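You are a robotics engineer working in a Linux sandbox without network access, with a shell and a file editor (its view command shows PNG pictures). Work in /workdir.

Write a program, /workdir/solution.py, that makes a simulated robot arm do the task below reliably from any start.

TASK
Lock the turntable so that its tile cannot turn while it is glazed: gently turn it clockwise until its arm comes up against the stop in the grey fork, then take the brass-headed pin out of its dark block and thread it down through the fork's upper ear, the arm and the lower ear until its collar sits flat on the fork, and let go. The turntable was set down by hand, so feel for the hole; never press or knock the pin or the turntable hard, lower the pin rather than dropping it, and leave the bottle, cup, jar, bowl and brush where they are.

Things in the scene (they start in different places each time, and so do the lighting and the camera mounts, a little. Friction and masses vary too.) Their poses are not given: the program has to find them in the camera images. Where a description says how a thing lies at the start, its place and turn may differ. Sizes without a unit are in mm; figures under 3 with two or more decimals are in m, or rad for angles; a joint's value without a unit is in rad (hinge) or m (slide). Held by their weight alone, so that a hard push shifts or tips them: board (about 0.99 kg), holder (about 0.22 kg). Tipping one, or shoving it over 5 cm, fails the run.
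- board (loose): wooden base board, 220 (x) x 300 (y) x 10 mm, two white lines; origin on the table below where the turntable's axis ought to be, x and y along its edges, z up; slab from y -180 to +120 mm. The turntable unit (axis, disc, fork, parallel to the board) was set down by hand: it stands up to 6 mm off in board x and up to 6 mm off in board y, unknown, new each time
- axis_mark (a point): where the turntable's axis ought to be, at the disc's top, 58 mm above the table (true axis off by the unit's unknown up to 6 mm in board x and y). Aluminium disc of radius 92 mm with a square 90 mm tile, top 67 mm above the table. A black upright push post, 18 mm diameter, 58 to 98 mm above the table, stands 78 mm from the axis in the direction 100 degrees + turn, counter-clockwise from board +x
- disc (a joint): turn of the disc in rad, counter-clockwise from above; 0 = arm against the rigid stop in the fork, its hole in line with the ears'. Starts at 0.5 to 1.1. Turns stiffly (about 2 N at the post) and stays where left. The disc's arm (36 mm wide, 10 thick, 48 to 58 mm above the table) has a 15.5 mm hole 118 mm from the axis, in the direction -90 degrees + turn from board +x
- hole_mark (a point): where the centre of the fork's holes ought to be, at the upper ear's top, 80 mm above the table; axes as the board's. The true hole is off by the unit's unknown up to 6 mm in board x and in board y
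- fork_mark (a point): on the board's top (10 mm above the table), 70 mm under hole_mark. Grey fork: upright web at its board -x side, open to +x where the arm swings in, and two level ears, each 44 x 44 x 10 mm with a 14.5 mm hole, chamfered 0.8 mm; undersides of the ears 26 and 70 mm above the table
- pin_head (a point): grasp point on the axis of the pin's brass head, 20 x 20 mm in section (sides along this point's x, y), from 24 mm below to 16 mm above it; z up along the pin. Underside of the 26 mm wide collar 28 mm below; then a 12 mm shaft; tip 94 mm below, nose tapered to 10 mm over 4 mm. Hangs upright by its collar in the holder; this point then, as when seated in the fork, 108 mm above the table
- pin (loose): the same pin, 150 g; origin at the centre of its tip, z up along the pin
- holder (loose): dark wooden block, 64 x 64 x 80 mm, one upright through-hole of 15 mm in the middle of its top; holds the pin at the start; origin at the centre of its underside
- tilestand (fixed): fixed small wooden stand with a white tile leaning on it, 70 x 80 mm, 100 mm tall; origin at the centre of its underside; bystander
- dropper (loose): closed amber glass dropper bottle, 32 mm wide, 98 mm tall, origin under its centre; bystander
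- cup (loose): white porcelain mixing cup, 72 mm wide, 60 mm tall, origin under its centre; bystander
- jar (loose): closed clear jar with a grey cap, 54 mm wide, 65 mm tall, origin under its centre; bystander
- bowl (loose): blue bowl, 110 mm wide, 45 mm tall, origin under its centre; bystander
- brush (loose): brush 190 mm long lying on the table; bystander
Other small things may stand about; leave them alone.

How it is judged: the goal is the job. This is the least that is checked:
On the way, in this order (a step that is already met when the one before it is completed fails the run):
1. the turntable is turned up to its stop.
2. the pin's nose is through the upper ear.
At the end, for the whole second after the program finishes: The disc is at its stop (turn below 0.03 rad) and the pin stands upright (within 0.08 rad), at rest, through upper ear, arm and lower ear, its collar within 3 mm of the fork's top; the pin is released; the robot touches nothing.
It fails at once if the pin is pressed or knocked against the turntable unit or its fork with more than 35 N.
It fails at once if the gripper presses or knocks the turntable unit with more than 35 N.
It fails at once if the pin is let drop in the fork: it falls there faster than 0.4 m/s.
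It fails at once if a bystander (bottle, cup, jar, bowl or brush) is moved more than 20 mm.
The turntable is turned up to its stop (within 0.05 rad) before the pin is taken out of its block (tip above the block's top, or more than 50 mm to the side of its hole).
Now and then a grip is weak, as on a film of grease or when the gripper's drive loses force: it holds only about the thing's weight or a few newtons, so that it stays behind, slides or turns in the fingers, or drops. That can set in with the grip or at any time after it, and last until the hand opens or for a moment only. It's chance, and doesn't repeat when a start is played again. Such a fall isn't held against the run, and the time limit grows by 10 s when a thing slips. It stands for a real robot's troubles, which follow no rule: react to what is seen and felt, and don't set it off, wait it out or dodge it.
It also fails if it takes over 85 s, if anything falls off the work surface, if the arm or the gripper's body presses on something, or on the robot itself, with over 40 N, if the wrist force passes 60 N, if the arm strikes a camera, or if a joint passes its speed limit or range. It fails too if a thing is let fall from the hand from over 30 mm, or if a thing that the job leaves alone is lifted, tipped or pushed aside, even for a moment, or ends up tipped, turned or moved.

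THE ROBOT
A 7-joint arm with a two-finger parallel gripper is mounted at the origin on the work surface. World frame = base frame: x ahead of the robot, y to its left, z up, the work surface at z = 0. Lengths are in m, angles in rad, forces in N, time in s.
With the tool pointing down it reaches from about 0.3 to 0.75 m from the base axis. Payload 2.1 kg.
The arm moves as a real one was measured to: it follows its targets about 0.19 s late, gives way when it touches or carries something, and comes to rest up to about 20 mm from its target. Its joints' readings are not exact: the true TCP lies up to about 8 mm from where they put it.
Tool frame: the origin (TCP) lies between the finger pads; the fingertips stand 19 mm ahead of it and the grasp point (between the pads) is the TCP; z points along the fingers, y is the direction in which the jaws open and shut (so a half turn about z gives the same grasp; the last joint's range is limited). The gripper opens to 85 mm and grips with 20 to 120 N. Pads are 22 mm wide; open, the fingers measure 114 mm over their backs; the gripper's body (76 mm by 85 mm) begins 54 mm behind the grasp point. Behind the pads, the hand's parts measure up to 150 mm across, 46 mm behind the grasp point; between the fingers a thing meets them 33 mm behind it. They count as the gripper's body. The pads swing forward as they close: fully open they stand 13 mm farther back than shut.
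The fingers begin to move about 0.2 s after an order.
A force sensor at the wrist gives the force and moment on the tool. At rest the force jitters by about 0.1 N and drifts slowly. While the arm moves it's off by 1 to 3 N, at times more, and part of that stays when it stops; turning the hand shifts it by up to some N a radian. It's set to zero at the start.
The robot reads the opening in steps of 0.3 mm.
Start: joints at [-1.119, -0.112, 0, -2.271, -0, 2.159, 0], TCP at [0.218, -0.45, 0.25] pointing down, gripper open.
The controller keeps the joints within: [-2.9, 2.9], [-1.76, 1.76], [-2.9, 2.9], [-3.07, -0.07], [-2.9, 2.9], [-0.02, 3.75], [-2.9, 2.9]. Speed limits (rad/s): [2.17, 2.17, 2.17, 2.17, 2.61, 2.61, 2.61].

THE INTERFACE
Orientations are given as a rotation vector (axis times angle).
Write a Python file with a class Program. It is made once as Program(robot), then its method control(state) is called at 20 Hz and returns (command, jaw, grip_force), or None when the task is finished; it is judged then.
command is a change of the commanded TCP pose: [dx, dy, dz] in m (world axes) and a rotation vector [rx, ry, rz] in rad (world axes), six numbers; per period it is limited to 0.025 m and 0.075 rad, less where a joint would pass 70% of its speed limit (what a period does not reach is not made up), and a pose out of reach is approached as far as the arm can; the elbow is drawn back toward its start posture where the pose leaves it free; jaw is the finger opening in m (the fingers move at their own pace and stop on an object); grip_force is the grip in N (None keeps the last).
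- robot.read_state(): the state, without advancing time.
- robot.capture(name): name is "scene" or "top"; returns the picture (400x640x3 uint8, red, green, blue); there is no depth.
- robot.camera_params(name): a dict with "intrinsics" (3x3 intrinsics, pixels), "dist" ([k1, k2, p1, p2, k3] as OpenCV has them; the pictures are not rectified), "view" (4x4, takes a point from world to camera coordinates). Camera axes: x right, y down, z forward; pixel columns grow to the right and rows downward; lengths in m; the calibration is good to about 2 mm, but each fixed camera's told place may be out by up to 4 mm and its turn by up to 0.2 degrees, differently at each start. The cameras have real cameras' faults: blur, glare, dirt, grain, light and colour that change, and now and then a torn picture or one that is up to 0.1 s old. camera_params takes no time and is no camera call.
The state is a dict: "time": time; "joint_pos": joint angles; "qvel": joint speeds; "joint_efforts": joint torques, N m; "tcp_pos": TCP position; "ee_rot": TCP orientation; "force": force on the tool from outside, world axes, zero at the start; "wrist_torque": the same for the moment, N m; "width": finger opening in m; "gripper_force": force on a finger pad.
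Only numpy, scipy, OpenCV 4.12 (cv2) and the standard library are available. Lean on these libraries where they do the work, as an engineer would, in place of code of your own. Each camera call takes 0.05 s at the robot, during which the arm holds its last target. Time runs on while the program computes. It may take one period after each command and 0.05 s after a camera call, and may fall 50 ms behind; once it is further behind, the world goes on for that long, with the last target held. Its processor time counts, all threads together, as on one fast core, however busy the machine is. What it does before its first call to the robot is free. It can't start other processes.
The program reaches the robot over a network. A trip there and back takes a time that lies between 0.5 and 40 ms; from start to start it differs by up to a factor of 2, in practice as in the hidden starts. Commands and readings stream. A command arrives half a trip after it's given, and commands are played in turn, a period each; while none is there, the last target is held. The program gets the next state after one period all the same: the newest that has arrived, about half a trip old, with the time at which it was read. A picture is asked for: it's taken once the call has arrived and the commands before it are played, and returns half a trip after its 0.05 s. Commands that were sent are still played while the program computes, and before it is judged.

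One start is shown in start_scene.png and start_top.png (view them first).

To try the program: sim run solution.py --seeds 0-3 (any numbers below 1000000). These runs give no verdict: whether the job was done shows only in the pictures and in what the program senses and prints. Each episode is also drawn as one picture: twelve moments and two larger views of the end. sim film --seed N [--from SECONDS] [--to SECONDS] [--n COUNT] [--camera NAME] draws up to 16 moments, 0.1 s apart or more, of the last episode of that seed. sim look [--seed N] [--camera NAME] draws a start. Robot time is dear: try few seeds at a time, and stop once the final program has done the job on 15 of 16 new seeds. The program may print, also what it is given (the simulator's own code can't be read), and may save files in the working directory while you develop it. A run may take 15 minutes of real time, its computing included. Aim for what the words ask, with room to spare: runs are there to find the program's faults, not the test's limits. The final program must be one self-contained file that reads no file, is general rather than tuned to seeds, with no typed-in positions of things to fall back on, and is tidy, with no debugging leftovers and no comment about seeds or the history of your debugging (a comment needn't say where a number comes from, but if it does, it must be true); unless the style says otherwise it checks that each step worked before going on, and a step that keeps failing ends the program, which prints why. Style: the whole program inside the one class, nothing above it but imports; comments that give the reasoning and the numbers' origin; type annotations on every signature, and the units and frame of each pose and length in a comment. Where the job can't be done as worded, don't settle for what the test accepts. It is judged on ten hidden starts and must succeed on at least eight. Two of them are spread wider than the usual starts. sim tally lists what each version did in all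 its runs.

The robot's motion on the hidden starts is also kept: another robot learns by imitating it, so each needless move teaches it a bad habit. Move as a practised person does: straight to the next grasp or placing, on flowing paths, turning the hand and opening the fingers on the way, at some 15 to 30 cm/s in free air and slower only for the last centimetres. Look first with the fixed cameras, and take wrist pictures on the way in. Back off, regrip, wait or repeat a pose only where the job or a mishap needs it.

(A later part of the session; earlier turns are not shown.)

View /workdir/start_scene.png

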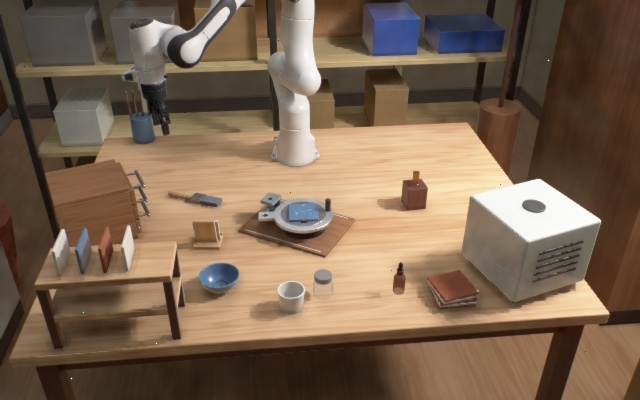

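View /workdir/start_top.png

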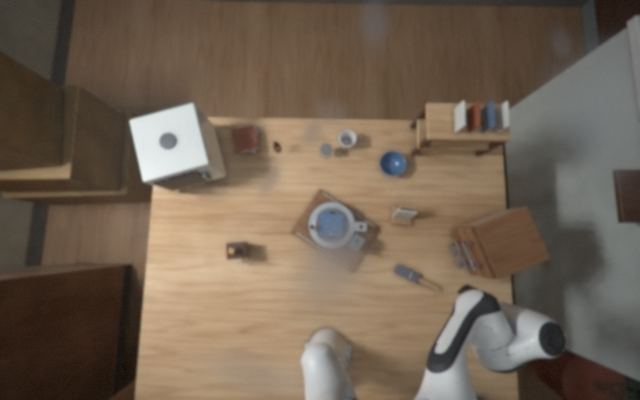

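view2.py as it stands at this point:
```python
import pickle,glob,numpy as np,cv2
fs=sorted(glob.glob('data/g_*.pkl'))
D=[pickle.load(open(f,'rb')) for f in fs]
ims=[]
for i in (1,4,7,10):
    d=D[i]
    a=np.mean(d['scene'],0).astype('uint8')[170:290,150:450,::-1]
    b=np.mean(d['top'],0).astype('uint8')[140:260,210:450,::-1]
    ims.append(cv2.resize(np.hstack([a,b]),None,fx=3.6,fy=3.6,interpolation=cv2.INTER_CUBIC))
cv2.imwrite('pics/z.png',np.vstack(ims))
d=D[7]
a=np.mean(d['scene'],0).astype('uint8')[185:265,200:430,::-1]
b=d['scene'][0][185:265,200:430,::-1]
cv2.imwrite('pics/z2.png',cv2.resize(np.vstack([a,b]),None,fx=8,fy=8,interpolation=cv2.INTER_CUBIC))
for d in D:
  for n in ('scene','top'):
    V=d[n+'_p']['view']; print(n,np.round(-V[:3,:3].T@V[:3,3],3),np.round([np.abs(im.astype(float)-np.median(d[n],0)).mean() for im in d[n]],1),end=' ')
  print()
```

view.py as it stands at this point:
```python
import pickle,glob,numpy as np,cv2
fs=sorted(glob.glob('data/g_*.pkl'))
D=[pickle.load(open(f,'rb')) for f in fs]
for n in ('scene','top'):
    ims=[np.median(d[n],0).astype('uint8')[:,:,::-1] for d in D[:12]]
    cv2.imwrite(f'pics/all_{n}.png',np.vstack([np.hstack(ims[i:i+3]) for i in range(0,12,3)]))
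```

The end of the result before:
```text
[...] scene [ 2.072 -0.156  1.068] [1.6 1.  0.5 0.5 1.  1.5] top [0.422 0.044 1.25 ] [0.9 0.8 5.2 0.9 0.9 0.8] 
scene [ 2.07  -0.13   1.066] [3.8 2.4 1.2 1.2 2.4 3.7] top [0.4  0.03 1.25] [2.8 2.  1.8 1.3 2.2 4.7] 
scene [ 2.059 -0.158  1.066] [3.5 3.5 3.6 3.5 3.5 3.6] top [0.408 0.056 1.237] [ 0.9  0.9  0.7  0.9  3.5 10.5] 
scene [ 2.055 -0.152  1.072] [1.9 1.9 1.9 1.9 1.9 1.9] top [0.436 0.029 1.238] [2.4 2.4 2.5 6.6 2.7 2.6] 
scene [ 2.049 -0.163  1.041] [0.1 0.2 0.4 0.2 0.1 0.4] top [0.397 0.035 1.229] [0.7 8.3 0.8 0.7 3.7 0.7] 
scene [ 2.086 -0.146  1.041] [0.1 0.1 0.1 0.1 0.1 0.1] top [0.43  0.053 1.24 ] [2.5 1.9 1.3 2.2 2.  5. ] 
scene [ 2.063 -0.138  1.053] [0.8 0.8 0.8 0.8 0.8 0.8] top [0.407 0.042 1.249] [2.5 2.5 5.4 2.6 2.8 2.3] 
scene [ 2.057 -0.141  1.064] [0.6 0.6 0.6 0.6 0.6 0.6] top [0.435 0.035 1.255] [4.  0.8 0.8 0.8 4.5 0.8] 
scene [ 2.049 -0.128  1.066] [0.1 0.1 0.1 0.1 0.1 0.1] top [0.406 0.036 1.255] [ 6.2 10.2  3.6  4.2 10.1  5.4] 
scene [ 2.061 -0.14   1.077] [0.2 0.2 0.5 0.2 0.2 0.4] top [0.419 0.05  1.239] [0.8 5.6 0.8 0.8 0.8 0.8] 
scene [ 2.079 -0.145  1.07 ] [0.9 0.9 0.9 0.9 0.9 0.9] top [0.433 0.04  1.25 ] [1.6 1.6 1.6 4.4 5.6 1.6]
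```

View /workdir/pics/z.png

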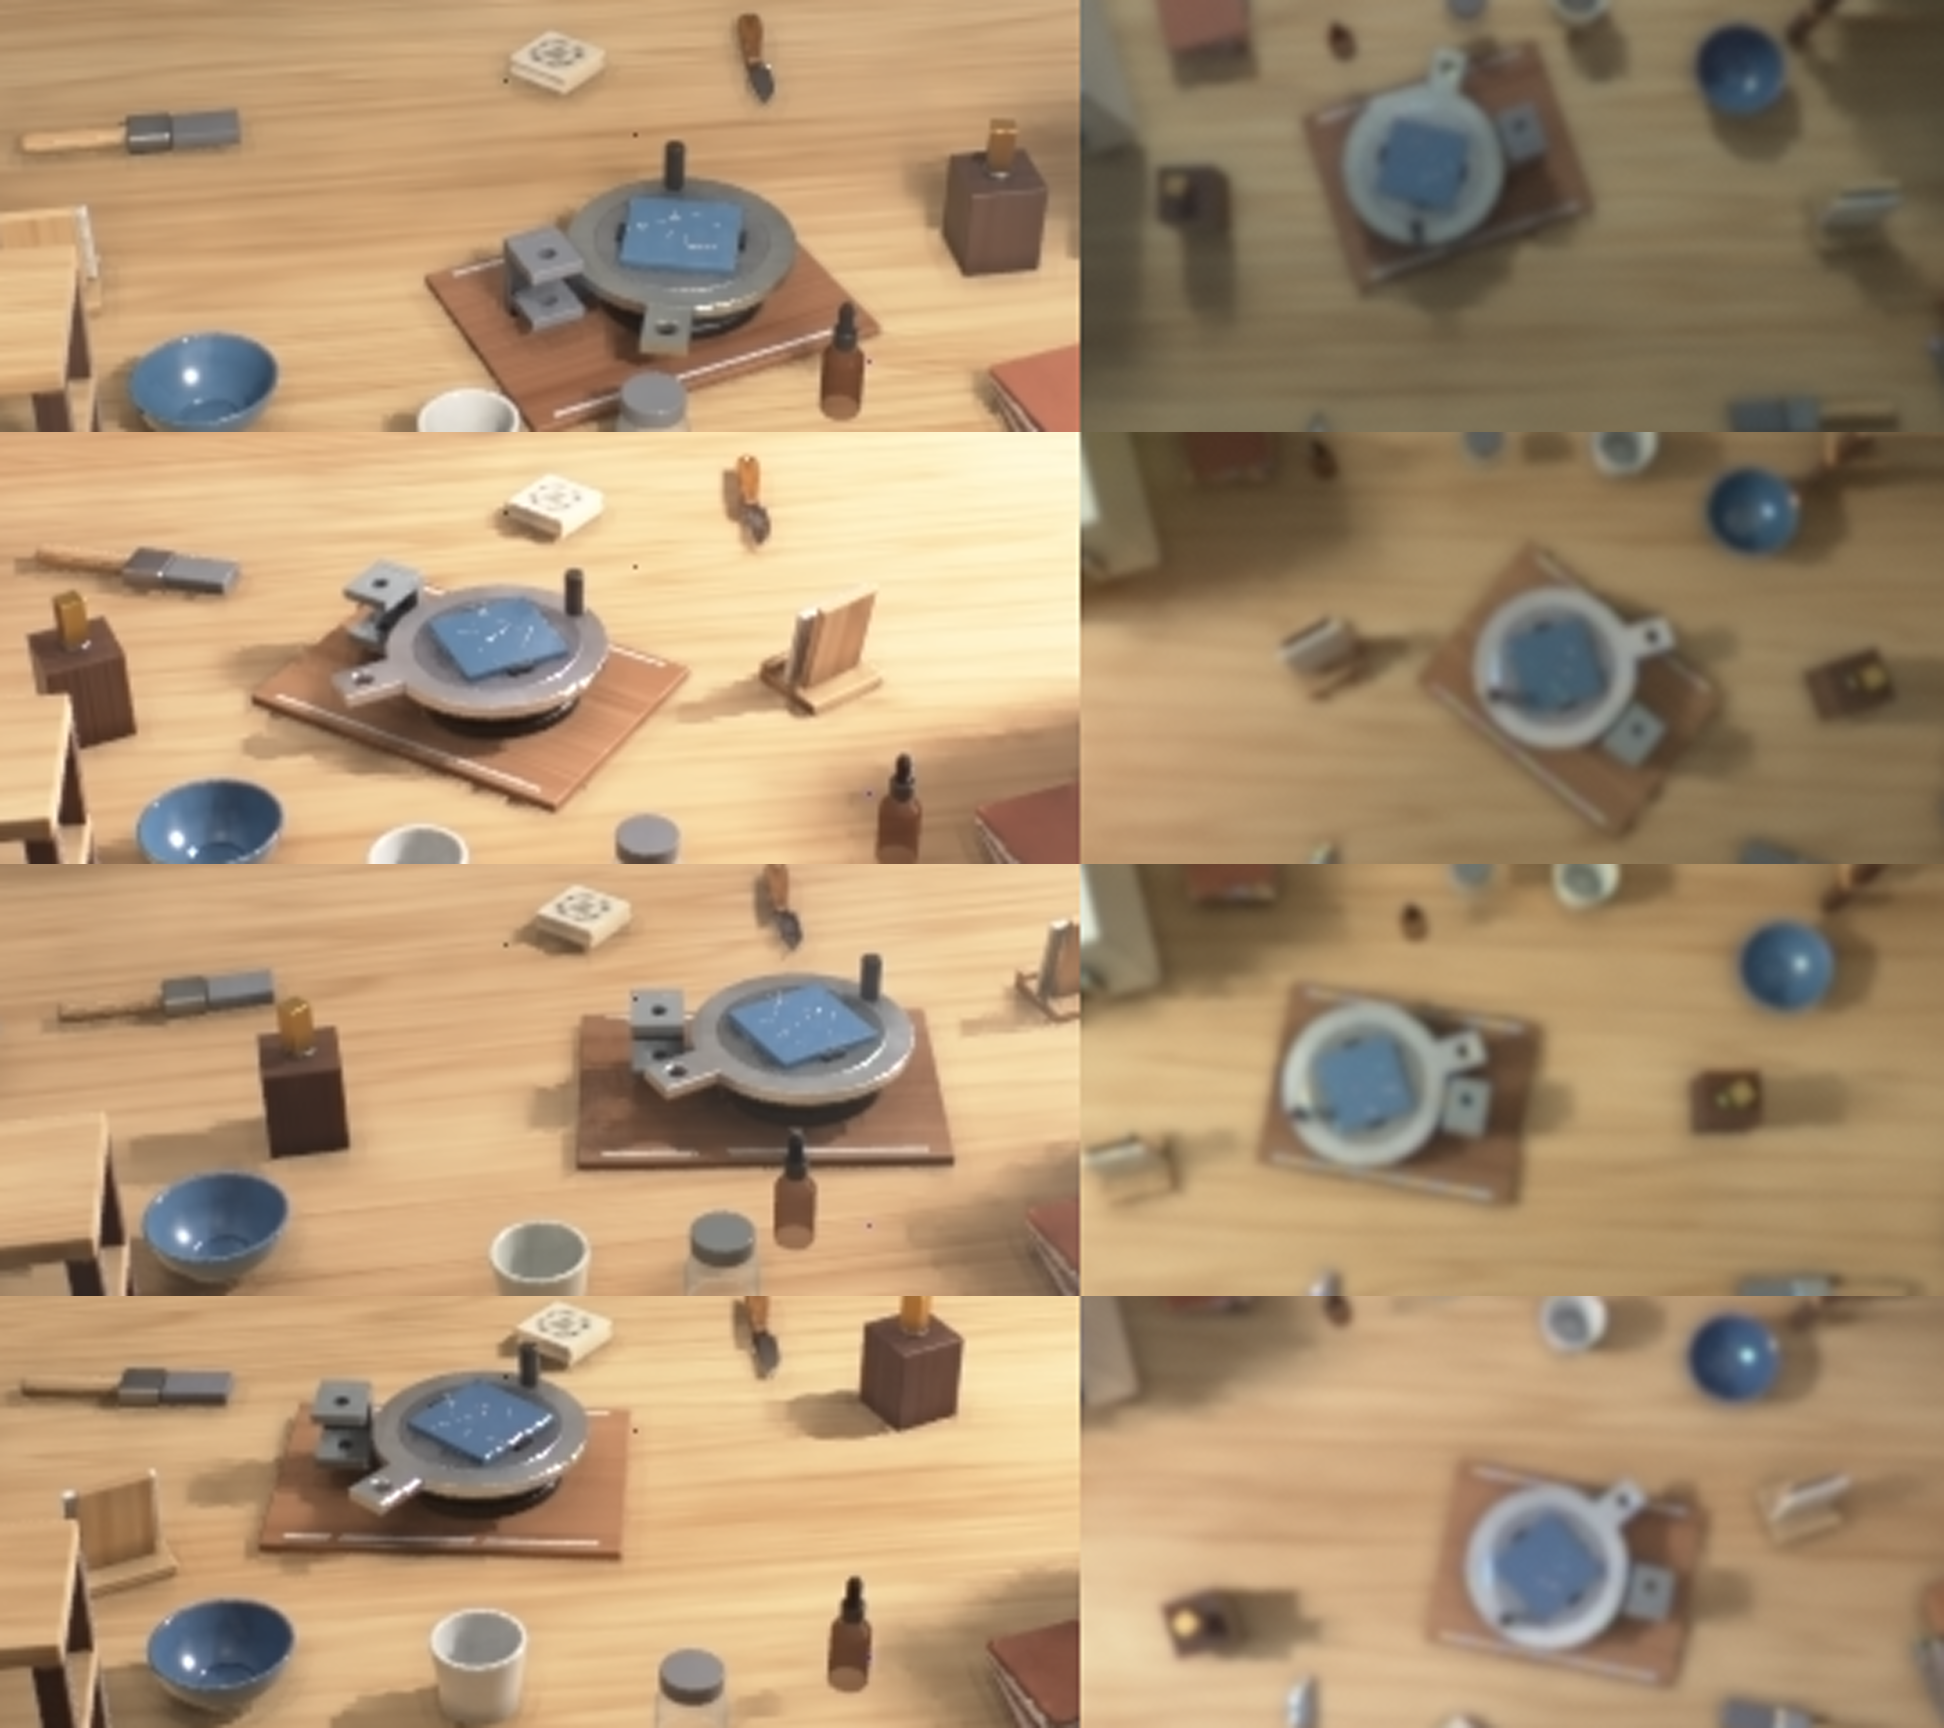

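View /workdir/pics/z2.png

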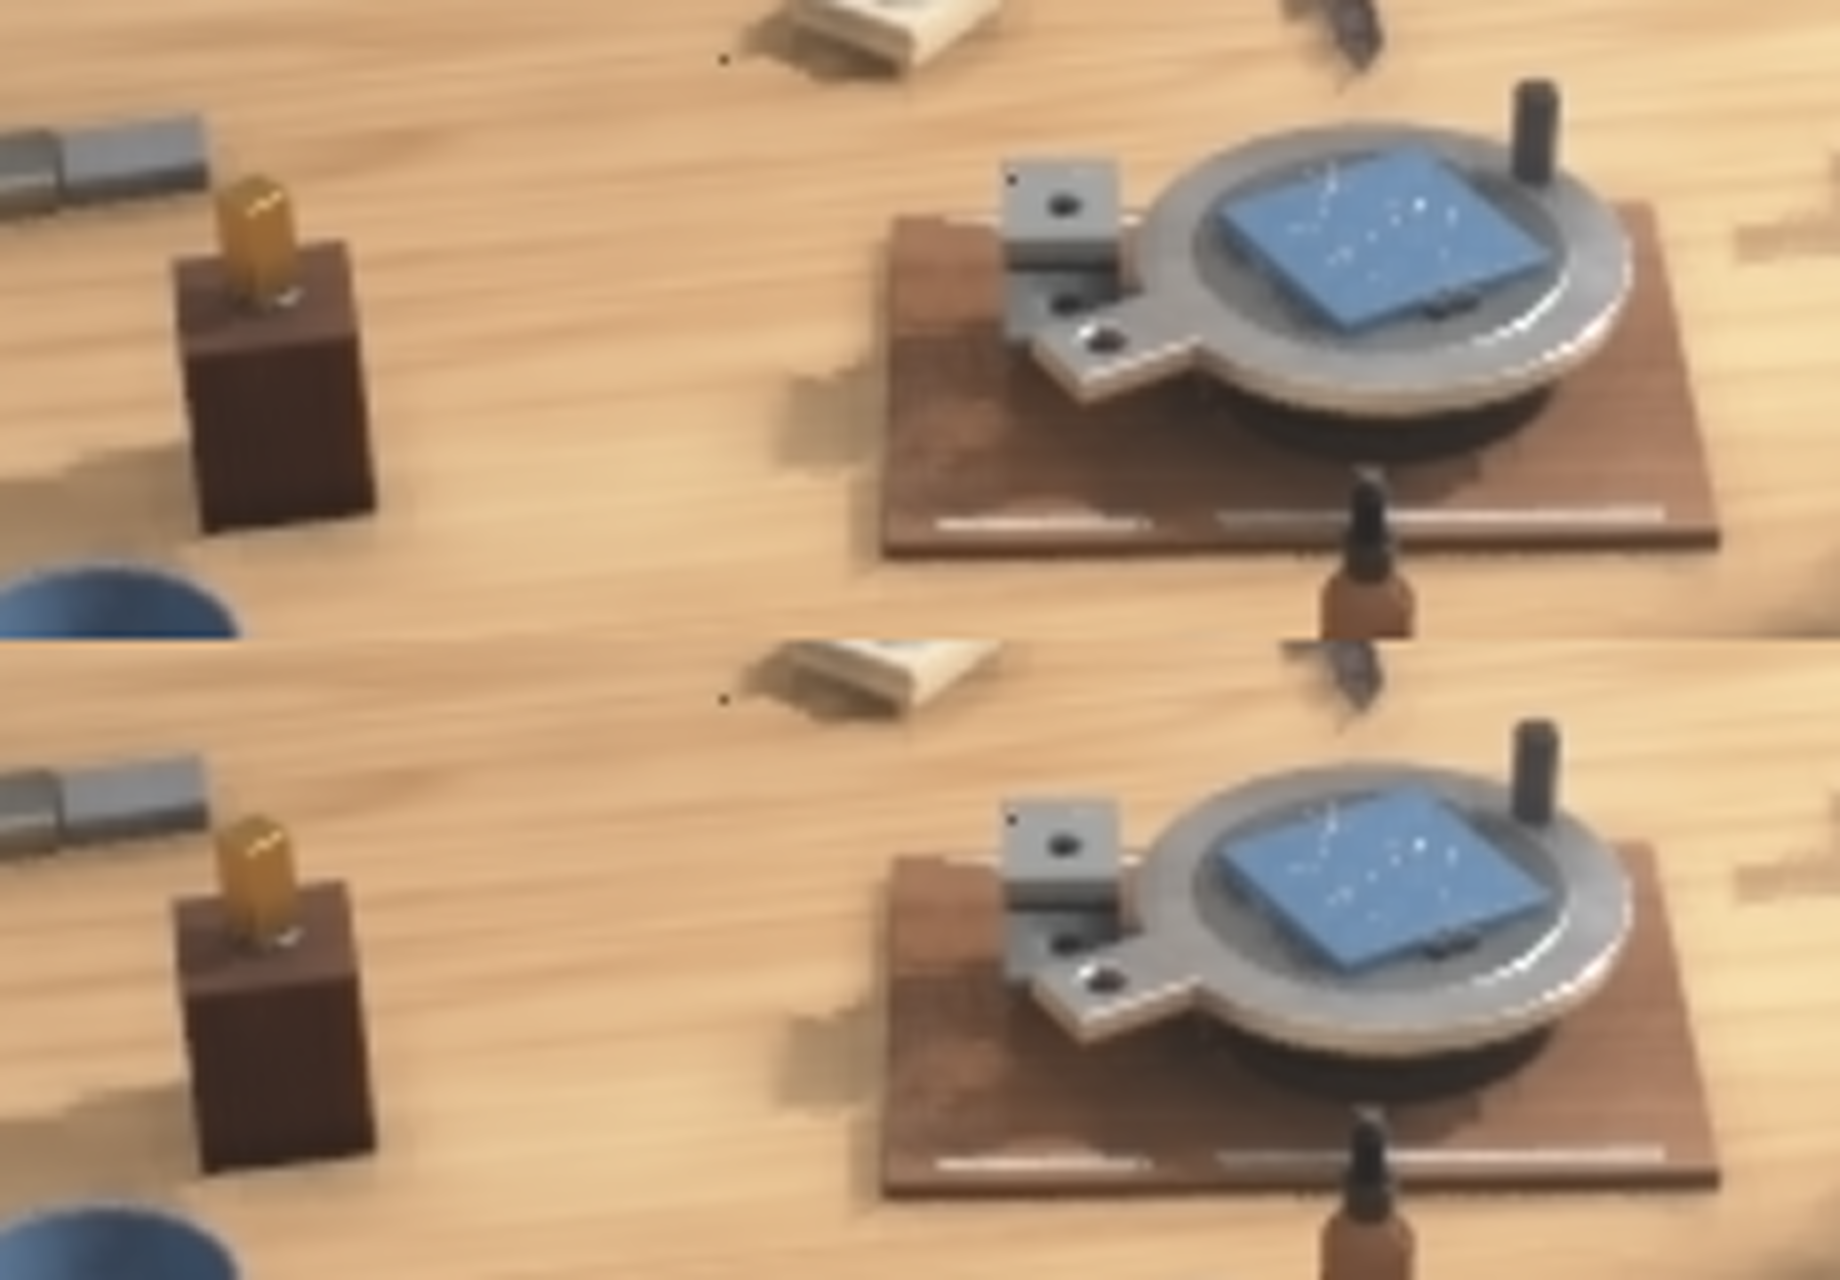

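```bash
cd /workdir; cat > ident.py <<'E'
import numpy as np, pickle
from scipy.spatial.transform import Rotation as R
class Program:
    def __init__(s, robot):
        s.r=robot; s.log=[]; s.ims=[]; s.g=s.run()
    def mv(s,d,T,rot=(0,0,0),smooth=True):
        n=int(T*20); u=np.linspace(0,1,n+1)
        if smooth: u=u**3*(10-15*u+6*u*u)
        for k in np.diff(u): yield np.r_[np.array(d)*k,np.array(rot)*k]
    def w(s,T):
        for i in range(int(T*20)): yield np.zeros(6)
    def run(s):
        s.jaw=0.085
        yield from s.w(.3)
        yield from s.mv((.25,.45,-.03),2.5,(0,0,1.1)); yield from s.w(1)
        s.ims.append((s.st,s.r.capture('scene'),s.r.capture('top')))
        s.jaw=0.0
        for a in range(3):
            e=np.eye(3)[a]
            yield from s.mv(e*.04,2,smooth=False); yield from s.w(.5)
            yield from s.mv(-e*.04,2,smooth=False); yield from s.w(.5)
        s.ims.append((s.st,s.r.capture('scene'),s.r.capture('top')))
        s.jaw=0.04
        yield from s.mv((0,.25,0),1.5); yield from s.w(1)
        s.ims.append((s.st,s.r.capture('scene'),s.r.capture('top')))
        pickle.dump((s.log,s.ims),open('/workdir/data/ident.pkl','wb'))
    def control(s, st):
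        s.st=st
        c=next(s.g,None)
        if c is None: return None
        s.log.append((st,c))
        return c,s.jaw,None
E
sim run ident.py --seeds 7; cat > pl.py <<'E'
import pickle,numpy as np,cv2
from scipy.spatial.transform import Rotation as R
import matplotlib; matplotlib.use('Agg'); import matplotlib.pyplot as P
L,ims=pickle.load(open('data/ident.pkl','rb'))
t=np.array([s['time'] for s,c in L]); p=np.array([s['tcp_pos'] for s,c in L]); C=np.array([c for s,c in L])
tg=p[0]+np.cumsum(C[:,:3],0)
f,a=P.subplots(6,1,figsize=(18,16))
a[0].plot(t,(tg-p)*1e3);a[0].set_ylim(-30,30)
m=t>3.5
a[1].plot(t[m],(p[m]-tg[m][0])*1e3);a[1].plot(t[m],(tg[m]-tg[m][0])*1e3,':');a[1].set_ylim(-20,50)
Rt=R.from_rotvec(L[0][0]['ee_rot']);E=[]
for s,c in L:
    Rt=R.from_rotvec(c[3:])*Rt;E.append((Rt*R.from_rotvec(s['ee_rot']).inv()).as_rotvec())
a[2].plot(t,E);a[2].set_ylim(-.06,.06)
a[3].plot(t,[s['force'] for s,c in L]);a[4].plot(t,[s['wrist_torque'] for s,c in L]);a[5].plot(t,[s['width'] for s,c in L])
for x in a:x.grid()
P.tight_layout();P.savefig('pics/p.png')
cv2.imwrite('pics/z.png',np.vstack([cv2.resize(np.hstack([a[60:260,200:450],b[100:300,200:450]])[:,:,::-1],None,fx=3,fy=3,interpolation=cv2.INTER_CUBIC) for s,a,b in ims]))
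E
python3 pl.py
```

```text
seed 7: ran (22.97 s)
  peaks (forces smoothed over 0.04 s; joint_speed as a share of its limit): {'wrist_N': 1.24, 'joint_speed': 0.28}
seed 7 drawn, picture: /workdir/pics/film_15_7.png
1 run
Traceback (most recent call last):
  File "/workdir/pl.py", line 3, in <module>
    import matplotlib; matplotlib.use('Agg'); import matplotlib.pyplot as P
    ^^^^^^^^^^^^^^^^^
ModuleNotFoundError: No module named 'matplotlib'
```

```bash
cd /workdir; cat > plt.py <<'E'
import numpy as np,cv2
COL=[(0,0,220),(0,150,0),(220,0,0),(0,160,220),(200,0,200),(150,150,0),(0,0,0)]
def plot(panels,fn='pics/p.png',W=1700,H=230):
    out=[]
    for name,t,Y,*lim in panels:
        Y=np.asarray(Y,float); Y=Y.reshape(len(t),-1); im=np.full((H,W,3),255,np.uint8)
        lo,hi=lim[0] if lim else (np.nanmin(Y),np.nanmax(Y)+1e-9)
        fx=lambda x:(60+(x-t[0])/(t[-1]-t[0])*(W-70)); fy=lambda y:(H-15-(y-lo)/(hi-lo)*(H-25))
        st=10**np.floor(np.log10((hi-lo)/2)); st*= 5 if (hi-lo)/st>14 else 2 if (hi-lo)/st>8 else 1
        for y in np.arange(np.ceil(lo/st)*st,hi,st):
            cv2.line(im,(60,int(fy(y))),(W,int(fy(y))),(220,)*3);cv2.putText(im,'%.3g'%round(y,6),(2,int(fy(y))+4),0,.42,(0,0,0))
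        for x in np.arange(np.ceil(t[0]),t[-1]):
            cv2.line(im,(int(fx(x)),0),(int(fx(x)),H-15),(220,)*3);cv2.putText(im,'%d'%x,(int(fx(x))-5,H-2),0,.42,(0,0,0))
        for k in range(Y.shape[1]):
            cv2.polylines(im,[(np.c_[fx(t),np.clip(fy(Y[:,k]),-5,H+5)]*16).astype(np.int32)],False,COL[k%7],1,cv2.LINE_AA,4)
        cv2.putText(im,name,(70,16),0,.55,(0,0,0));out.append(im)
    cv2.imwrite(fn,np.vstack(out))
E
cat > pl.py <<'E'
import pickle,numpy as np,cv2
from plt import plot
from scipy.spatial.transform import Rotation as R
L,ims=pickle.load(open('data/ident.pkl','rb'))
t=np.array([s['time'] for s,c in L]); p=np.array([s['tcp_pos'] for s,c in L]); C=np.array([c for s,c in L])
tg=p[0]+np.cumsum(C[:,:3],0)
Rt=R.from_rotvec(L[0][0]['ee_rot']);E=[]
for s,c in L:
    Rt=R.from_rotvec(c[3:])*Rt;E.append((Rt*R.from_rotvec(s['ee_rot']).inv()).as_rotvec())
G=lambda k:[s[k] for s,c in L]
plot([('err',t,(tg-p)*1e3,(-25,25)),('pos',t,np.c_[p-tg[75],tg-tg[75]]*1e3,(-15,45)),('rot err',t,E,(-.06,.06)),('F',t,G('force')),('M',t,G('wrist_torque')),('w',t,G('width')),('qv',t,G('qvel'),(-.1,.1))])
cv2.imwrite('pics/z.png',np.vstack([cv2.resize(np.hstack([a[60:260,200:450],b[100:300,200:450]])[:,:,::-1],None,fx=3,fy=3,interpolation=cv2.INTER_CUBIC) for s,a,b in ims]))
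E
python3 pl.py
```

View /workdir/pics/p.png

View /workdir/pics/z.png

View /workdir/pics/film_15_7.png

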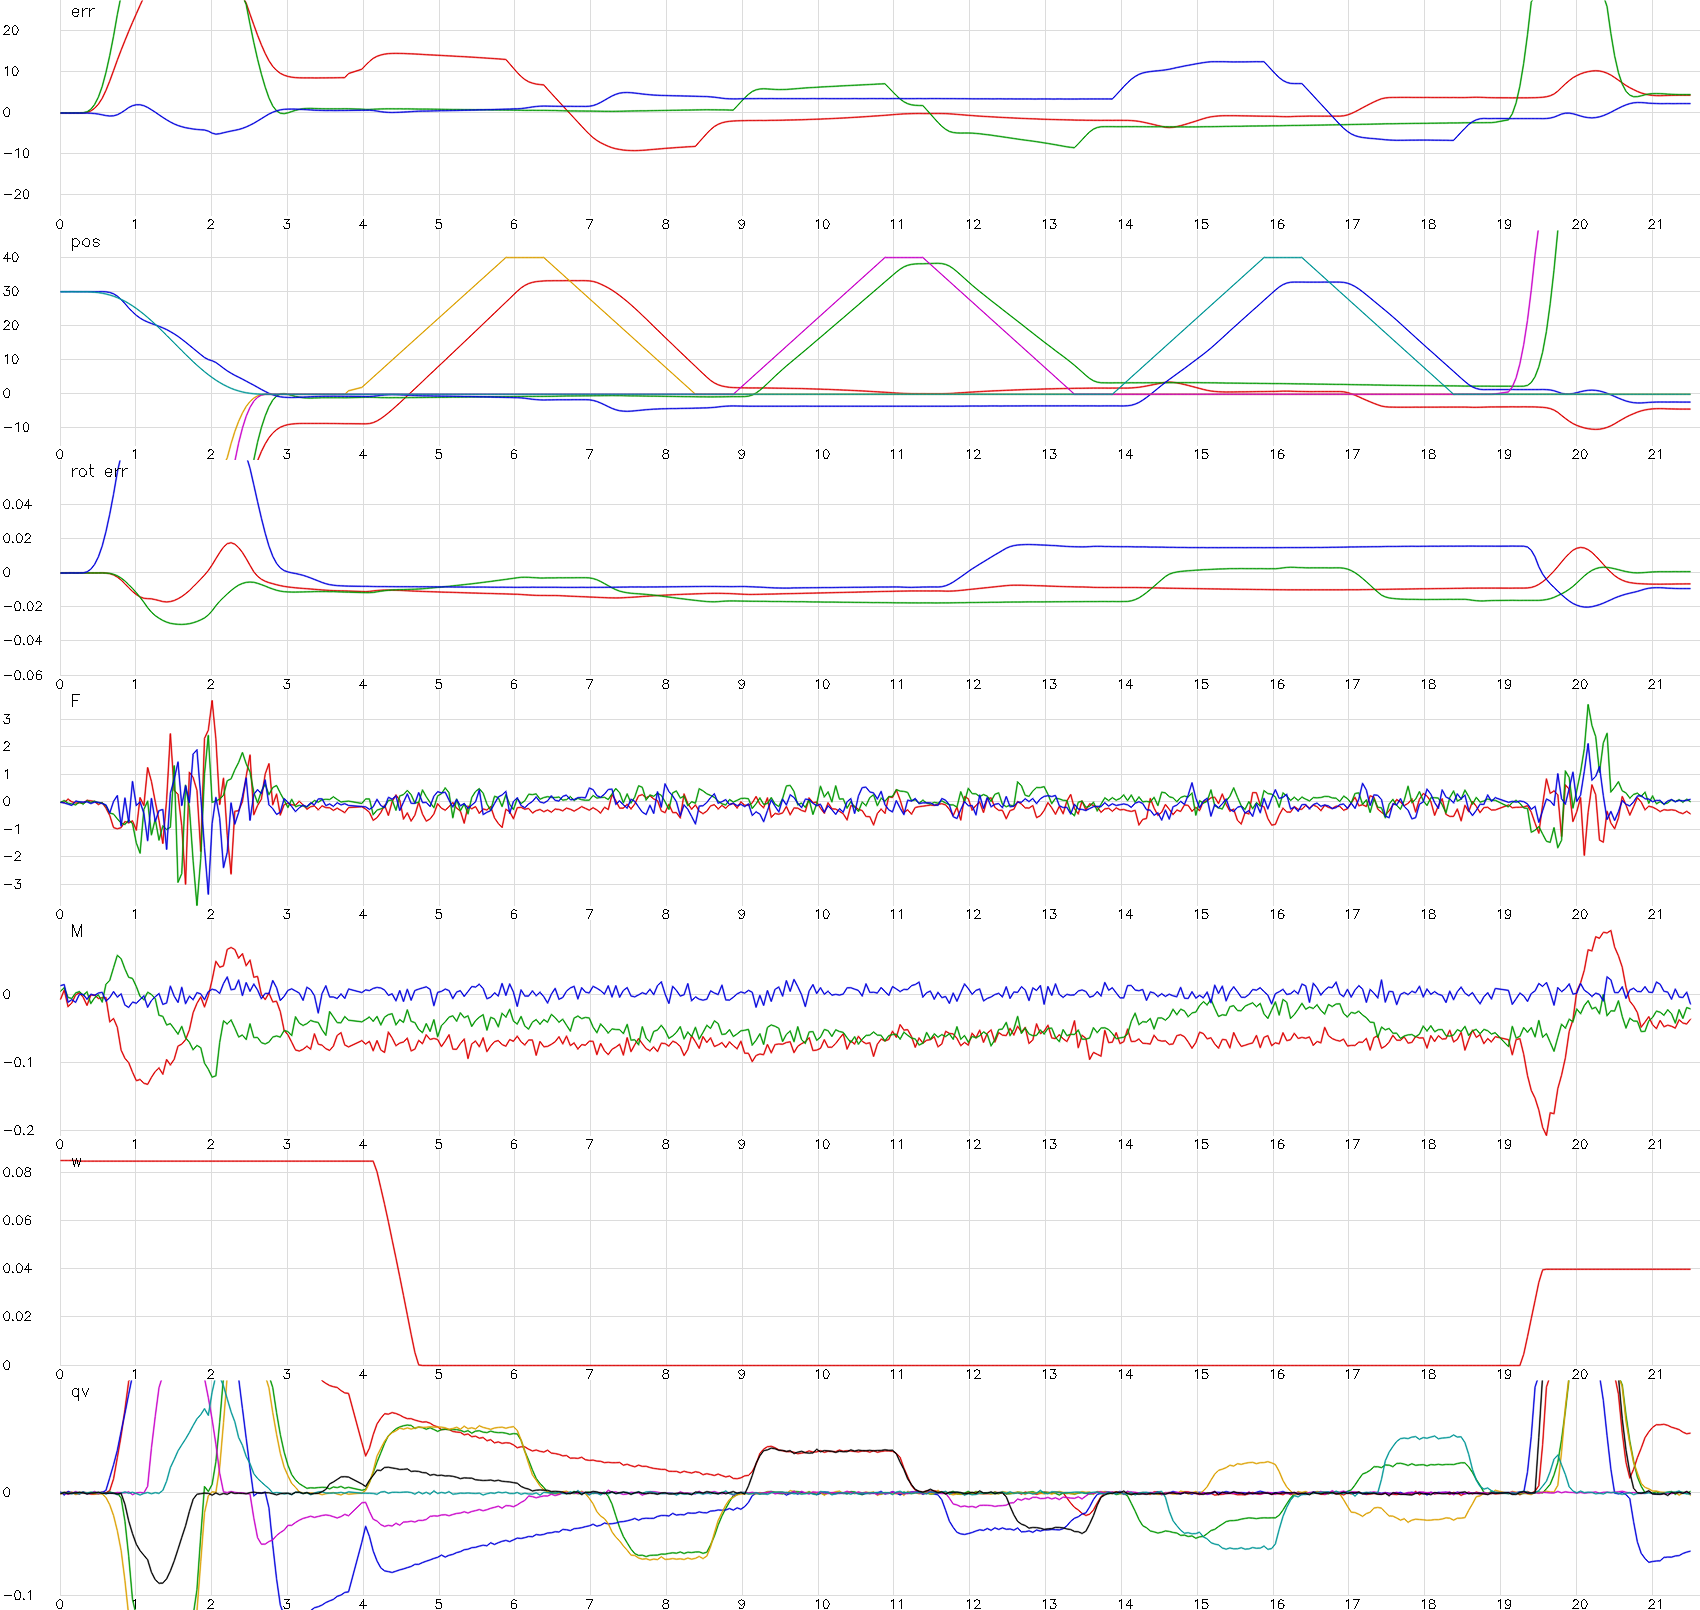

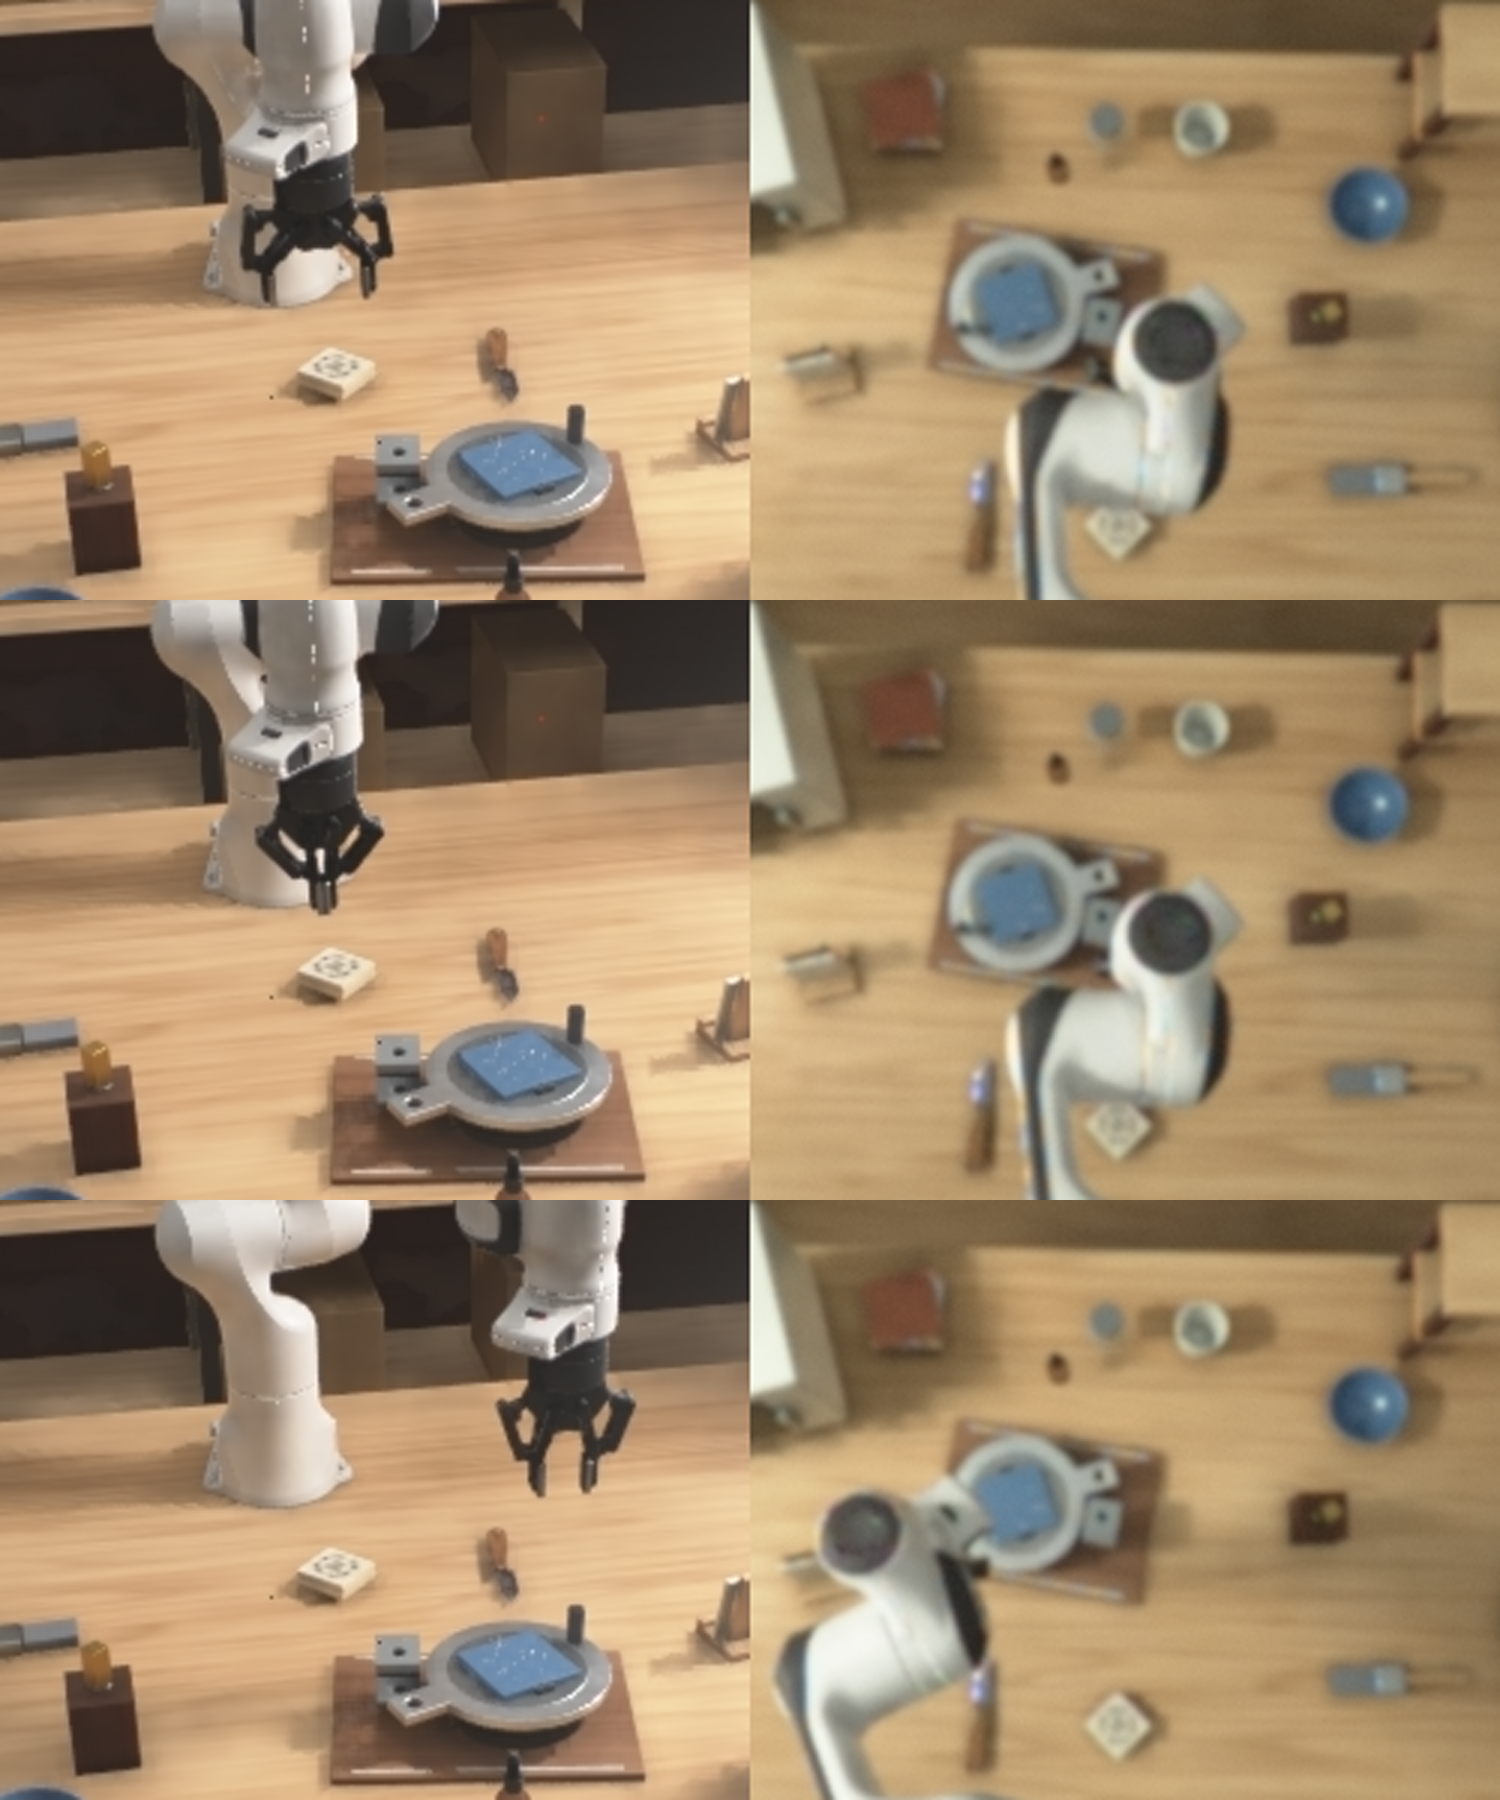

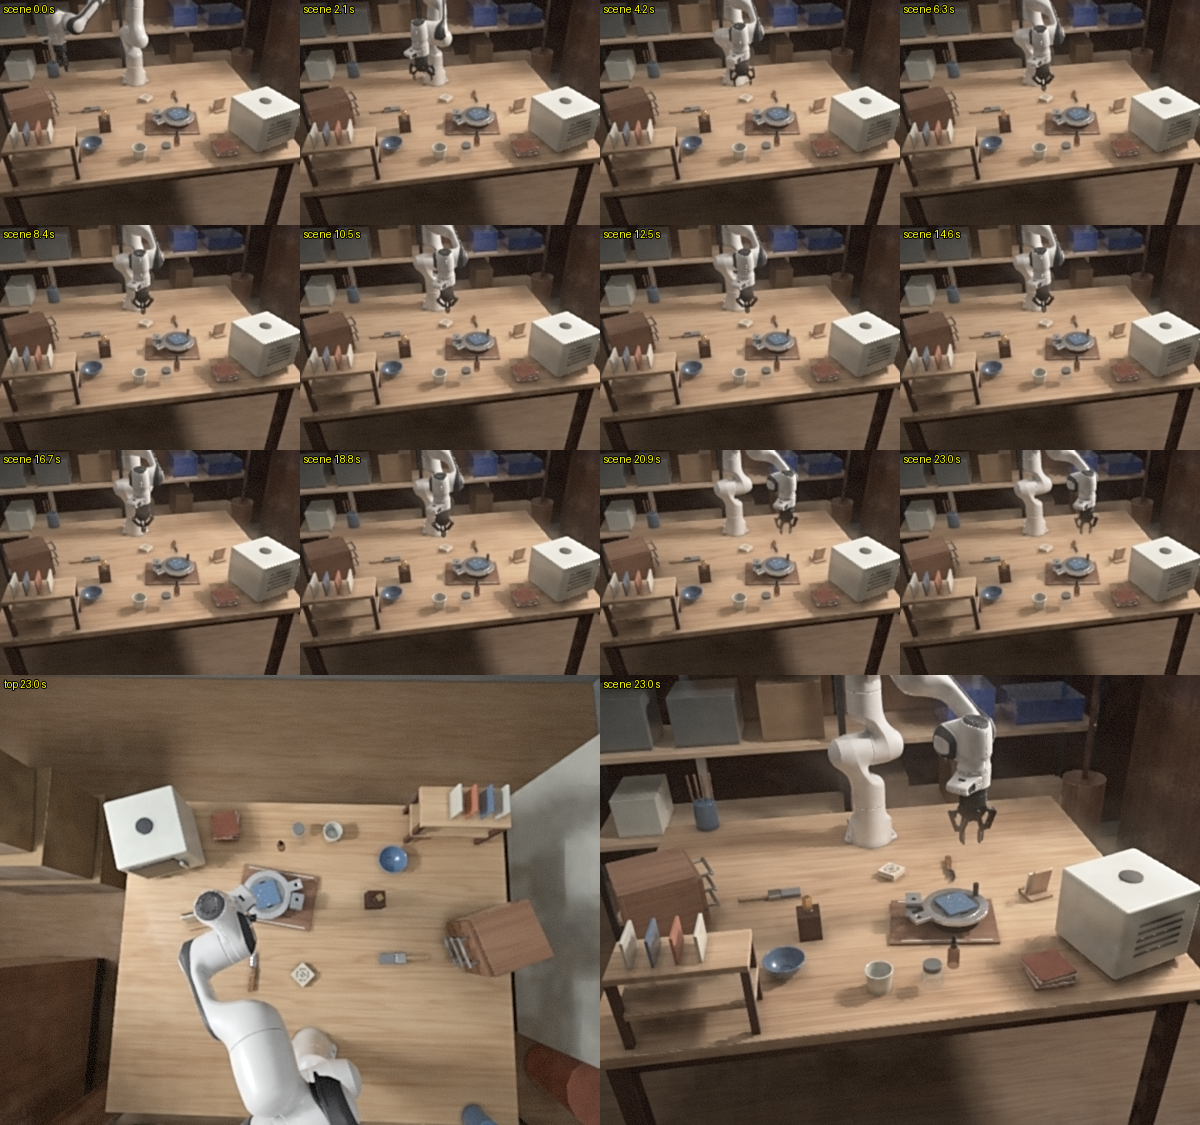

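```bash
cd /workdir; cat > vis.py <<'E'
import numpy as np, cv2
from scipy import ndimage, optimize
class Vis:
    def project(self, name, P):
        c=self.cams[name]; V=c['view']; K=c['intrinsics']
        q=P@V[:3,:3].T+V[:3,3]; u=q[...,:2]/q[...,2:]
        r2=(u*u).sum(-1,keepdims=True); k=c['dist']
        u=u*(1+r2*(k[0]+r2*(k[1]+r2*k[4])))
        return u*[K[0,0],K[1,1]]+K[:2,2]
    def eye(self,name):
        V=self.cams[name]['view']; return -V[:3,:3].T@V[:3,3]
    @staticmethod
    def sample(img,uv):
        sh=uv.shape[:-1]; m=uv.reshape(-1,2).astype(np.float32); n=len(m)
        m=np.concatenate([m,np.zeros((-n%512,2),np.float32)]).reshape(-1,512,2)
        o=cv2.remap(img,m,None,cv2.INTER_LINEAR,borderMode=cv2.BORDER_REPLICATE)
        return o.reshape((-1,)+img.shape[2:])[:n].reshape(sh+img.shape[2:])
E
cat > t1.py <<'E'
import pickle,glob,numpy as np,cv2
from vis import Vis
D=[pickle.load(open(f,'rb')) for f in sorted(glob.glob('data/g_*.pkl'))]
rows=[]
for d in D[:12]:
    v=Vis(); v.cams={n:d[n+'_p'] for n in ('scene','top')}
    X,Y=np.meshgrid(np.arange(.85,.2,-.004),np.arange(.55,-.55,-.004),indexing='ij')
    r=[]
    for n in ('scene','top'):
        im=np.median(d[n][:3],0).astype(np.float32)
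        a=v.sample(im,v.project(n,np.stack([X,Y,X*0+.07],-1)))
        L=np.log(a+8); c=L[...,0]-L[...,2]
        r+= [a[...,::-1]*170/np.median(a[...,0]), np.repeat(((c/np.median(c))*100+60)[...,None],3,2)]
    rows.append(np.hstack(r).clip(0,255).astype('uint8'))
cv2.imwrite('pics/z.png',np.vstack(rows))
E
python3 t1.py
```

View /workdir/pics/z.png

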